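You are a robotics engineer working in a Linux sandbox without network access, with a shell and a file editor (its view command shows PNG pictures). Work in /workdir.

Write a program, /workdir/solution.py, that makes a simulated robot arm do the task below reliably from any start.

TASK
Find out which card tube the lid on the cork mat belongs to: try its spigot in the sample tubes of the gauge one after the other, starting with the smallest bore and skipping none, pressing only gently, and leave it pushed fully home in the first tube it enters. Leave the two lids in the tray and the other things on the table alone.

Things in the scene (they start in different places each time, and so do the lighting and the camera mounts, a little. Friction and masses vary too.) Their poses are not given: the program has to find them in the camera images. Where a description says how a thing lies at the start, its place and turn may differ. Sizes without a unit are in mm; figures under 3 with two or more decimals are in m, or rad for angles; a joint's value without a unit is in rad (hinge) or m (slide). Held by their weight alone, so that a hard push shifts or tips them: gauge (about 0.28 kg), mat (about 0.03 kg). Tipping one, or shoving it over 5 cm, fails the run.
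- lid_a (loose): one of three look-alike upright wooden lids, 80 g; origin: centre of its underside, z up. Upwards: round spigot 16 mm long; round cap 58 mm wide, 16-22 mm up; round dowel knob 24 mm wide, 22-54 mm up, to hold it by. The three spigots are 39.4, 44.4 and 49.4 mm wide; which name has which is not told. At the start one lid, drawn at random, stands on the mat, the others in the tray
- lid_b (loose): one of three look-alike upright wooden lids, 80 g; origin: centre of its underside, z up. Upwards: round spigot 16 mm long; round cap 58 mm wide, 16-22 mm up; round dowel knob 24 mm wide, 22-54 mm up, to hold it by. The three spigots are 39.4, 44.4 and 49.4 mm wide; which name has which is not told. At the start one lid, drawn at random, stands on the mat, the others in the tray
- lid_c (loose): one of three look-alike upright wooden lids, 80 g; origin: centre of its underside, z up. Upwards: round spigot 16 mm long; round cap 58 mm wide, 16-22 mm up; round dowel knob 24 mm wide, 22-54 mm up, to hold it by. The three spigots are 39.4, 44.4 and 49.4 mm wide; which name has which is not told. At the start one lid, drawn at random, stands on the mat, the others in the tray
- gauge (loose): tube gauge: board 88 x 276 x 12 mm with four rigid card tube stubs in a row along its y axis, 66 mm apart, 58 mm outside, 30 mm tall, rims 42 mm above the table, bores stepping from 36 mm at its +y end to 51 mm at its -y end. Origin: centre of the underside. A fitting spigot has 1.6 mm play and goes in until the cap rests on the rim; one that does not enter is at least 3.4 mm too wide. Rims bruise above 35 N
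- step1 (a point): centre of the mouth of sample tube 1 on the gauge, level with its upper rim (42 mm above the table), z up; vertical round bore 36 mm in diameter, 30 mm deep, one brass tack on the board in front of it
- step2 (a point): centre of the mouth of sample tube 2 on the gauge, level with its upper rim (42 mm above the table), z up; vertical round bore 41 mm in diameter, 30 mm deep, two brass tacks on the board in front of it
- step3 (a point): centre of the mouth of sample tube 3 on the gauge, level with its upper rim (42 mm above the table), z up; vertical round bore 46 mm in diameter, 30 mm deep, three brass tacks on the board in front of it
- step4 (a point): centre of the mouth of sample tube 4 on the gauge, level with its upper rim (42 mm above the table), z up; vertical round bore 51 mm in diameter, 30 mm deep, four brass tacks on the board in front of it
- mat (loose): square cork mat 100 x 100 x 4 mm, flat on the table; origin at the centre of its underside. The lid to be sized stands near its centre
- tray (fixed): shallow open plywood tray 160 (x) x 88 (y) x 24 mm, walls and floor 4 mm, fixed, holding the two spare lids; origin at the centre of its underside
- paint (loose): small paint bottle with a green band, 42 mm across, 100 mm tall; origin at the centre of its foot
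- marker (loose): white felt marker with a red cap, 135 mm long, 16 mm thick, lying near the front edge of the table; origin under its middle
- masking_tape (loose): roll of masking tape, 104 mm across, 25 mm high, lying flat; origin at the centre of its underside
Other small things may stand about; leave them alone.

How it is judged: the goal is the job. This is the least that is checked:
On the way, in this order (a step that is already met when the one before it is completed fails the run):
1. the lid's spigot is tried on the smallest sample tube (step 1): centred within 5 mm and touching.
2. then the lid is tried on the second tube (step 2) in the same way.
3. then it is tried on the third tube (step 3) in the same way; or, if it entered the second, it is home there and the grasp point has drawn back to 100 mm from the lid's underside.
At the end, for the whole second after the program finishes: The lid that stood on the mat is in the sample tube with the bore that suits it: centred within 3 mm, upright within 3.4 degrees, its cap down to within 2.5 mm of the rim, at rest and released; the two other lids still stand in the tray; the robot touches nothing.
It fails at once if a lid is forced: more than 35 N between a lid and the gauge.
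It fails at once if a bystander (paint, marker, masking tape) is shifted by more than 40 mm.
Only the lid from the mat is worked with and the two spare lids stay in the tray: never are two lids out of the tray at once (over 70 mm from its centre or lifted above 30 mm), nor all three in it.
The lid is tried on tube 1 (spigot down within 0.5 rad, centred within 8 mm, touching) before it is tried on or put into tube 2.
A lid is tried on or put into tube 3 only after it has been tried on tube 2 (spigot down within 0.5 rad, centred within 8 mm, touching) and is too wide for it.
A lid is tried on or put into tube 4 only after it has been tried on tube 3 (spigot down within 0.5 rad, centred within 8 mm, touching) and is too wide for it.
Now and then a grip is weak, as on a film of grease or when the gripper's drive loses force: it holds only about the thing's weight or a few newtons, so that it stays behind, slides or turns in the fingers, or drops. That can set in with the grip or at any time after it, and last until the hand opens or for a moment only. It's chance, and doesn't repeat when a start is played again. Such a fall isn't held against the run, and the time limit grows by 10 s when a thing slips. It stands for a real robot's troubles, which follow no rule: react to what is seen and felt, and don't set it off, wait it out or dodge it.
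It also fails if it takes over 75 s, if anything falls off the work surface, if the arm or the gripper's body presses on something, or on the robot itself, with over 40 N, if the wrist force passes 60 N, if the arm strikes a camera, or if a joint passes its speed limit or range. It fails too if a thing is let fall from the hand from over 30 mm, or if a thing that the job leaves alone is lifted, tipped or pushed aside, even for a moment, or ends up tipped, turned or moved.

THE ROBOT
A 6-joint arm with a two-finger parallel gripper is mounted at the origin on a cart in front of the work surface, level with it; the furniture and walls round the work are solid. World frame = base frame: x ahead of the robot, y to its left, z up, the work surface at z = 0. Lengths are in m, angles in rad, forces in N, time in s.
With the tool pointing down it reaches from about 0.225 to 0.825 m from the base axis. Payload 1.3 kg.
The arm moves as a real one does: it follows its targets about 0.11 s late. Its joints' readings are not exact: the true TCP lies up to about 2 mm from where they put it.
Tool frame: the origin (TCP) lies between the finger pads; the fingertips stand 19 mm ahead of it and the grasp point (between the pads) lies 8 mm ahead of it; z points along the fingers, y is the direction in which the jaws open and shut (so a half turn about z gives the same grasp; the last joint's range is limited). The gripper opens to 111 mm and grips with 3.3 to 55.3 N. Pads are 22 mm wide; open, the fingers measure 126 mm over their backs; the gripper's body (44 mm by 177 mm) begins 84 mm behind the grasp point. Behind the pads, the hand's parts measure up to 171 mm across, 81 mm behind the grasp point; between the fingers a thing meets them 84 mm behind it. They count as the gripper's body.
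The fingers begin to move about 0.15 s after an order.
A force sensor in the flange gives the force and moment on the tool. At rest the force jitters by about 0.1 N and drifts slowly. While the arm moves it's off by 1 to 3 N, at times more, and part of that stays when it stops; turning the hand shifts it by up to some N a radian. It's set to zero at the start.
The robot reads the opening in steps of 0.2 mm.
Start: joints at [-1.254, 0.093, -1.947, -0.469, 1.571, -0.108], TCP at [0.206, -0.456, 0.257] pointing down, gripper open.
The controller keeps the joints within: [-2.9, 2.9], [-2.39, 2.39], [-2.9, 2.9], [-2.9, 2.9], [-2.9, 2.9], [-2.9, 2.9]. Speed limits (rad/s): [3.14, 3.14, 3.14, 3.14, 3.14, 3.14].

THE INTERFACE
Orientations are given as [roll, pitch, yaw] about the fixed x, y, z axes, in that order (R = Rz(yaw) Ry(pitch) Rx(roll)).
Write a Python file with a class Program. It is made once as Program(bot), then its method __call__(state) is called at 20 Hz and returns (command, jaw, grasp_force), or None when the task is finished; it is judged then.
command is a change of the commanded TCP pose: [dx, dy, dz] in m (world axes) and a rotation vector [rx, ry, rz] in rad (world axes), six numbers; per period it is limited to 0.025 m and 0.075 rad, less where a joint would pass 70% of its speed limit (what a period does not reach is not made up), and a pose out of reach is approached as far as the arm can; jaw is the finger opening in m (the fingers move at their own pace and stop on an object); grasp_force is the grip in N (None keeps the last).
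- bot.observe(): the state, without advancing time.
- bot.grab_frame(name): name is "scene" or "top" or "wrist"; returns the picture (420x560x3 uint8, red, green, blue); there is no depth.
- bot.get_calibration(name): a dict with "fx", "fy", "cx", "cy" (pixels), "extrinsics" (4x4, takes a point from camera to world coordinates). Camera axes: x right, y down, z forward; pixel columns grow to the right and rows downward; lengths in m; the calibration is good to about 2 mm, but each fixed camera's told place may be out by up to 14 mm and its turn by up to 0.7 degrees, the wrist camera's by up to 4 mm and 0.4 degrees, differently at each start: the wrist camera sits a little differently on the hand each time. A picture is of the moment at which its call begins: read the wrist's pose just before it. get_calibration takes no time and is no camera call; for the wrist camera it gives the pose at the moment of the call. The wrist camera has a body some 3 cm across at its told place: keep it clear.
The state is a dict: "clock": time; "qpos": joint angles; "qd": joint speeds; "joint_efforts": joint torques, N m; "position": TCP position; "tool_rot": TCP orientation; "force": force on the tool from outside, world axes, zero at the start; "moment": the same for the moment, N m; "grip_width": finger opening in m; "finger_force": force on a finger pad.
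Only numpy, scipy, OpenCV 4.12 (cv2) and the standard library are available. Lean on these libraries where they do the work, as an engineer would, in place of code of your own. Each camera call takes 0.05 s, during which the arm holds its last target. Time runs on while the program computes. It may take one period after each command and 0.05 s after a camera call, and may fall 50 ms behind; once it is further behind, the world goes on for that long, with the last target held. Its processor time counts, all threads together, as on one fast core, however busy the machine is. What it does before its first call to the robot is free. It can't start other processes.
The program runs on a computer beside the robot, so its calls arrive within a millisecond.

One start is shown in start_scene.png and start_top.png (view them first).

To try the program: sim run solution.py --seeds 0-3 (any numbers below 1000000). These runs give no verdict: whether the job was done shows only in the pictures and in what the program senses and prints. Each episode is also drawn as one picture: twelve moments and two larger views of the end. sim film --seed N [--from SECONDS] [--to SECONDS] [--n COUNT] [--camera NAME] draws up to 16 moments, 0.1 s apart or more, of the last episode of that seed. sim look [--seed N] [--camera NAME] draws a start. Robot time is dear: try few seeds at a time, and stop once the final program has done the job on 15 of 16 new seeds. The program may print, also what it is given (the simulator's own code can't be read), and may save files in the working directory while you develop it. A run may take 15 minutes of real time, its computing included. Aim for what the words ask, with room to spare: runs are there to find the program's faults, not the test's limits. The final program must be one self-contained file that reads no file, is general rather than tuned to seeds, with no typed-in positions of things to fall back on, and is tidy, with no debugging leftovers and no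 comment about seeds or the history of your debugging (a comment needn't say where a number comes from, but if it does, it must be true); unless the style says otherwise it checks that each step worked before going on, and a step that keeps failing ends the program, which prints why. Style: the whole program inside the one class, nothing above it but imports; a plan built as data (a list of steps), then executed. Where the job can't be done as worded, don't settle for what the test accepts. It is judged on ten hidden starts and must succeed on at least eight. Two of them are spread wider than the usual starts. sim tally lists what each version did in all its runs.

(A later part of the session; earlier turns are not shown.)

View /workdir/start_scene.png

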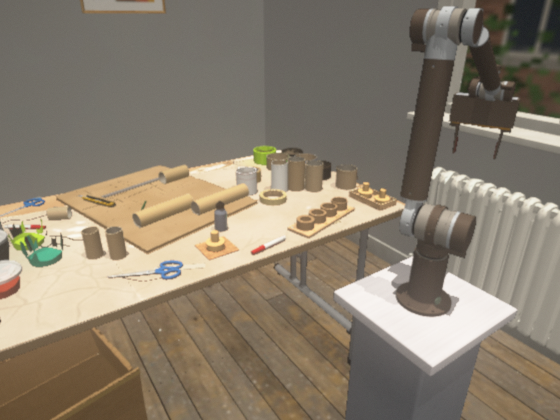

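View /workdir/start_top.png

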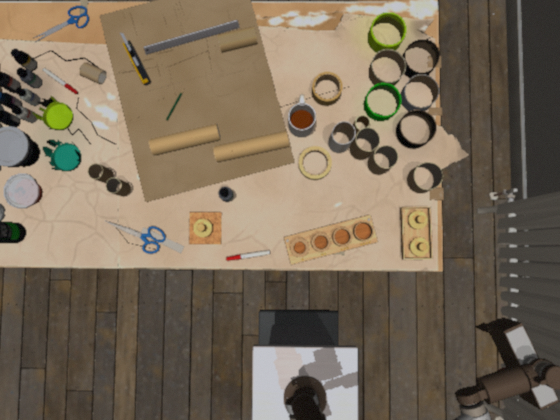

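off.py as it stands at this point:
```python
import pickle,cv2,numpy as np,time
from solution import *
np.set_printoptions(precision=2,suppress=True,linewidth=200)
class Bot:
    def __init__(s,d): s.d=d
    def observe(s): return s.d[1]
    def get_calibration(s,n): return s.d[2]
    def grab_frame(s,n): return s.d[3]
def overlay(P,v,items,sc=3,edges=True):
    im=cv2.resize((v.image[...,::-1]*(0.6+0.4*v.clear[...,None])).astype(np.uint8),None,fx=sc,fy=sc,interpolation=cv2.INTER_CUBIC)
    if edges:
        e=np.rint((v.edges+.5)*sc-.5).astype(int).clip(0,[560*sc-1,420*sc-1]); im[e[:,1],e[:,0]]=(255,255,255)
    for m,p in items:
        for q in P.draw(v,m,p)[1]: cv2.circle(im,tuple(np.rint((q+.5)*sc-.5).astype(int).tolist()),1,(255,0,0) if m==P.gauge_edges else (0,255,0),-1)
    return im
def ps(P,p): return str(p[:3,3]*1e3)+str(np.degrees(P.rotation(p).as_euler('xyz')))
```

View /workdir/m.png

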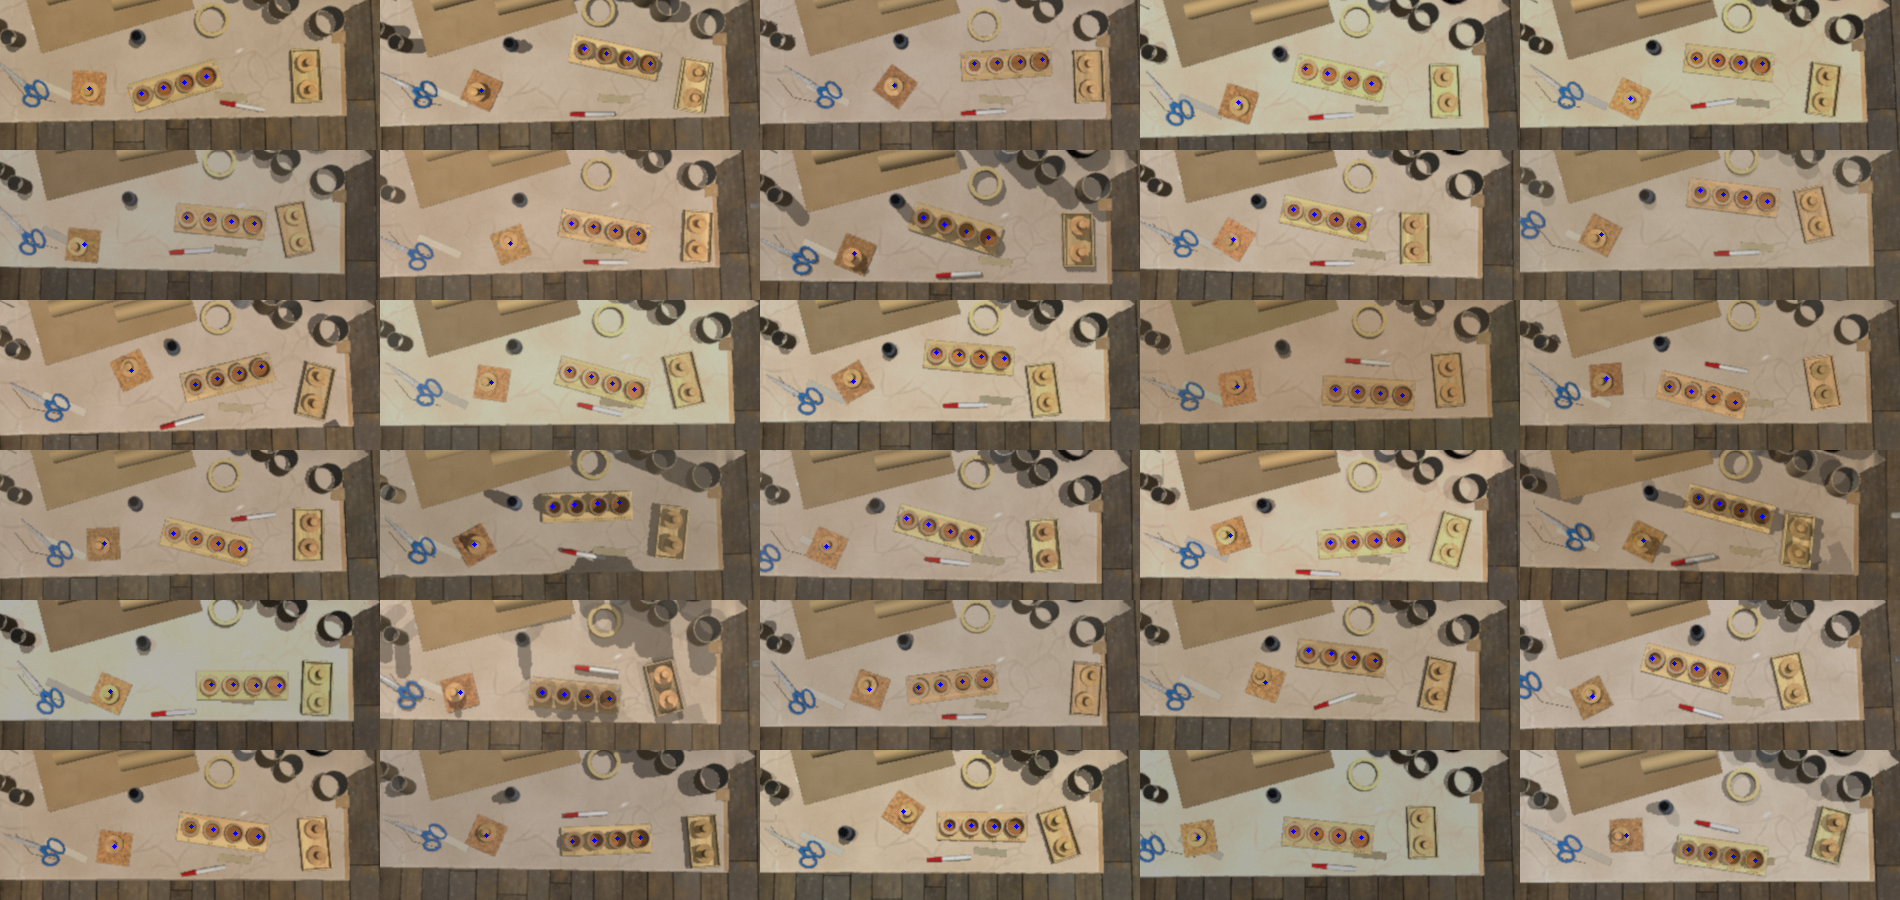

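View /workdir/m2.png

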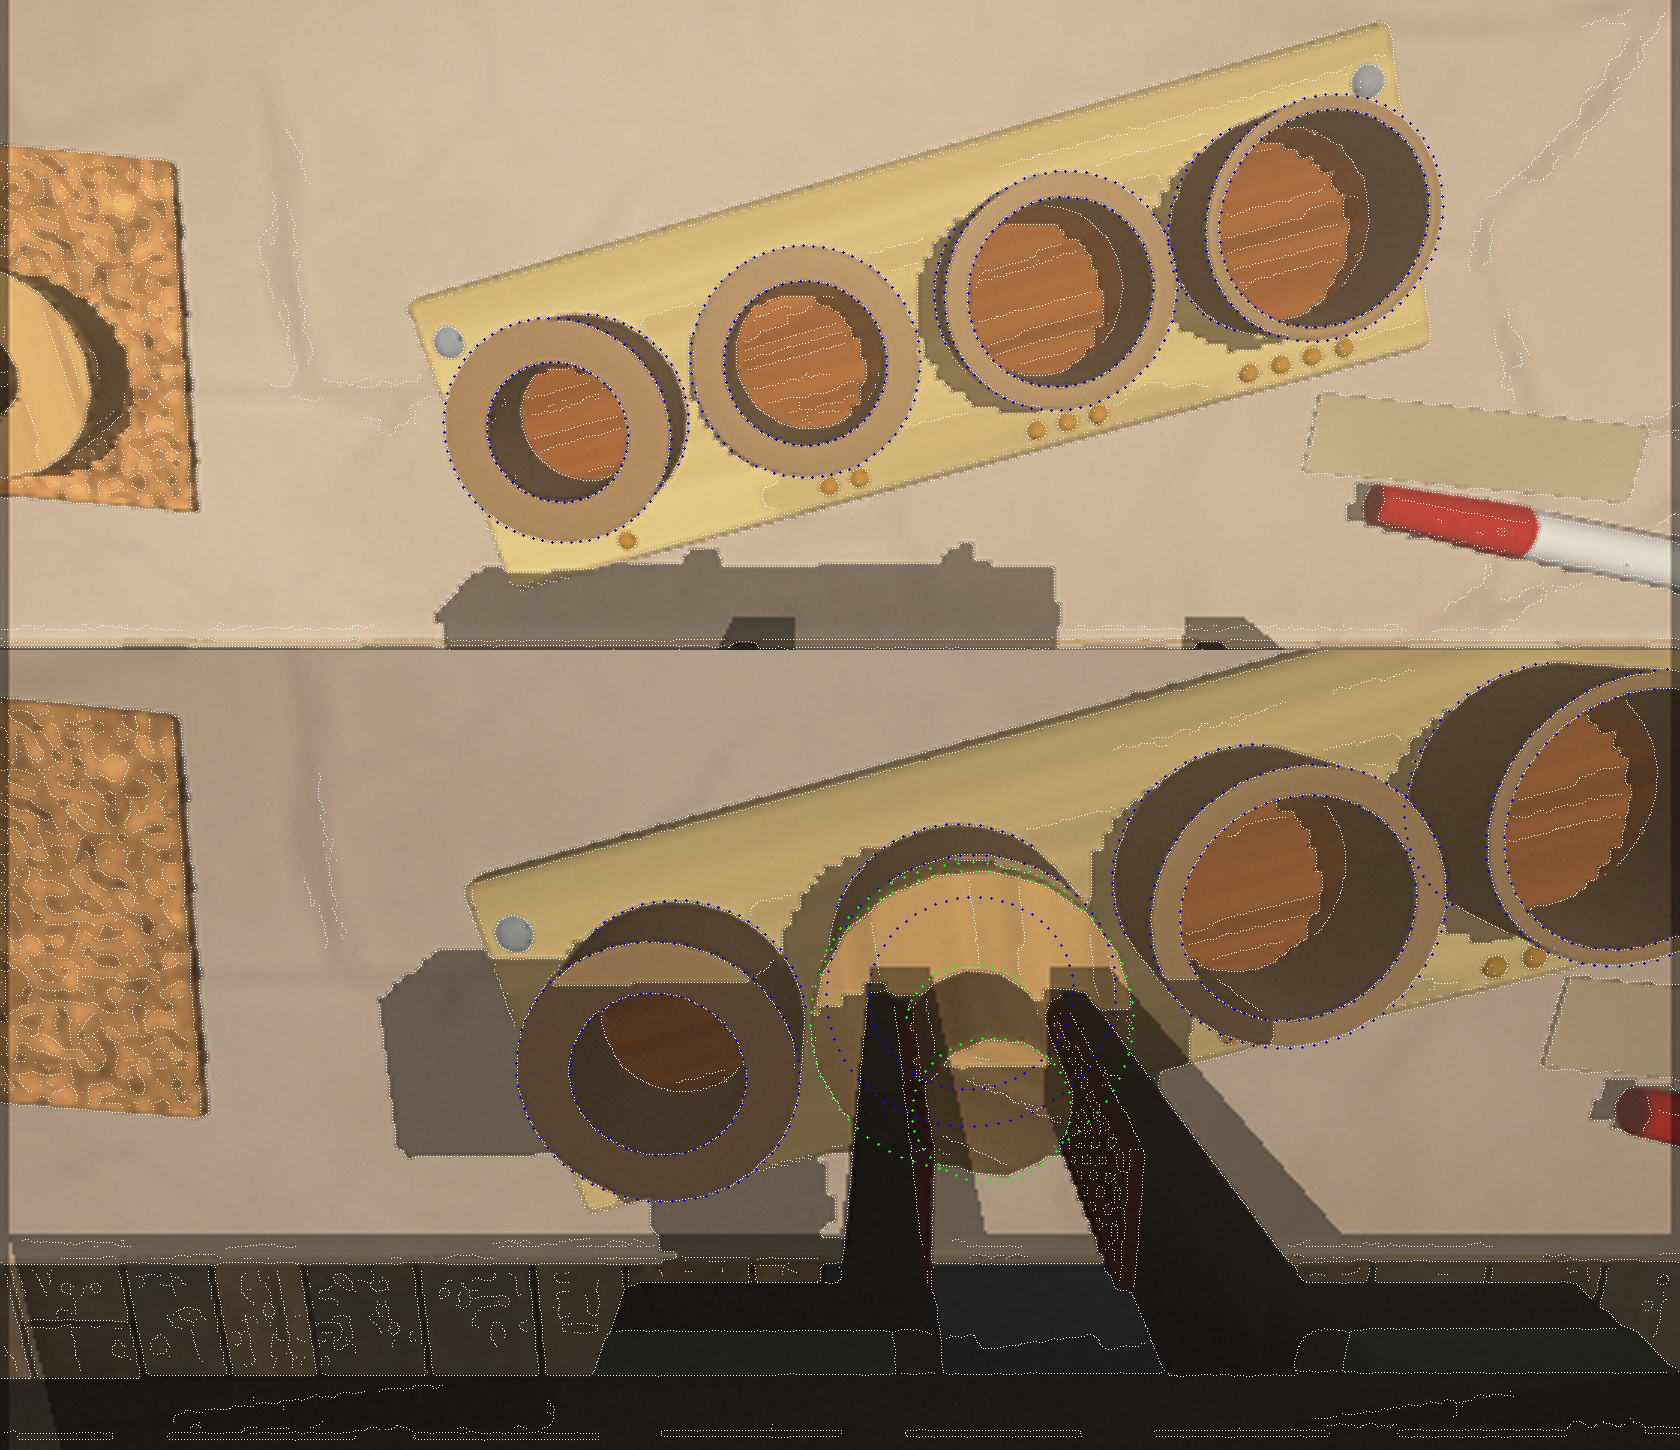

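```bash
cd /workdir; cat > p3.py <<'E'
exec(open('p2.py').read())
def run(s):
        yield from s.sync(); s.jaw=.11
        l=np.array((.4637,.352))
        yield from s.move((.42,.1,.15))
        yield from s.sync()
        for d,z in (((-.074,-.024),.035),((-.05,.02),.035),((-.074,.1),.06),((0,0),.09),((0,-.11),.085)):
            yield from s.move((*s.p[:2],.09),w=0); yield from s.move((*(l+d),.09),w=0); yield from s.move((*(l+d),z),w=8); s.snap()
        pickle.dump(s.D,open('d/c.pkl','wb'))
Program.run=run
E
sim run p3.py --seeds 1; cat > t2.py <<'E'
from off import *
C=pickle.load(open('d/c.pkl','rb')); o=[]
for d in C:
    P=Program(Bot(d)); v=P.look(); c=P.project(v,np.array([.4637,.352,.03]))
    o.append(cv2.resize(cv2.getRectSubPix(d[3][...,::-1].copy(),(150,150),tuple(np.rint(c)+.5)),None,fx=4.2,fy=4.2,interpolation=cv2.INTER_CUBIC))
    for h,r0 in ((.026,.0283),(.058,.011),(.026,.012)):
        ray=np.c_[(v.edges-v.centre)/v.focal,np.ones(len(v.edges))]@v.camera[:3,:3].T; q=(v.camera[:3,3]+ray*((h-v.camera[2,3])/ray[:,2:]))[:,:2]*1e3
        st=np.hypot(*np.gradient(v.image.sum(2)))[tuple(np.rint(v.edges[:,::-1]).astype(int).clip(0,[419,559]).T)]
        k=np.abs(np.linalg.norm(q-[463.7,352],axis=1)-r0*1e3)<4; q=q[k]; st=np.minimum(st[k],80)
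        b=max(((st*np.exp(-((np.linalg.norm(q-[x,y],axis=1)-r)/.3)**2)).sum(),x,y,r) for x in np.arange(462,466,.15) for y in np.arange(350,354,.15) for r in np.arange(-1.5,1.5,.1)+r0*1e3)
        print(np.array(b),end='')
    print()
o.append(o[0]*0); cv2.imwrite('m.png',np.vstack([np.hstack(o[:3]),np.hstack(o[3:])]))
E
python3 t2.py
```

View /workdir/m.png

```text
seed 1: ran (17.2 s)
  peaks (forces smoothed over 0.04 s; joint_speed as a share of its limit): {'wrist_N': 3.14, 'joint_speed': 0.32}
seed 1 drawn, picture: /workdir/pics/film_4_1.png
1 run
[19937.62   465.75   352.1     28.2 ][13905.87   465.9    351.8     11.3 ][7415.99  465.9   352.4    13.4 ]
[19047.73   465.6    352.1     28.3 ][9104.52  465.9   352.1    11.  ][4870.22  465.15  351.05   12.  ]
[15849.56   465.75   351.95    28.3 ][2864.88  465.9   352.1    11.  ][4202.89  465.75  350.3    11.6 ]
[10167.08   465.3    352.25    28.3 ][4757.41  465.45  352.4    11.1 ][4535.92  463.35  351.95   12.5 ]
[10306.8    465.3    352.55    28.3 ][5039.43  465.45  352.55   11.  ][4368.32  464.25  353.9    11.7 ]
```

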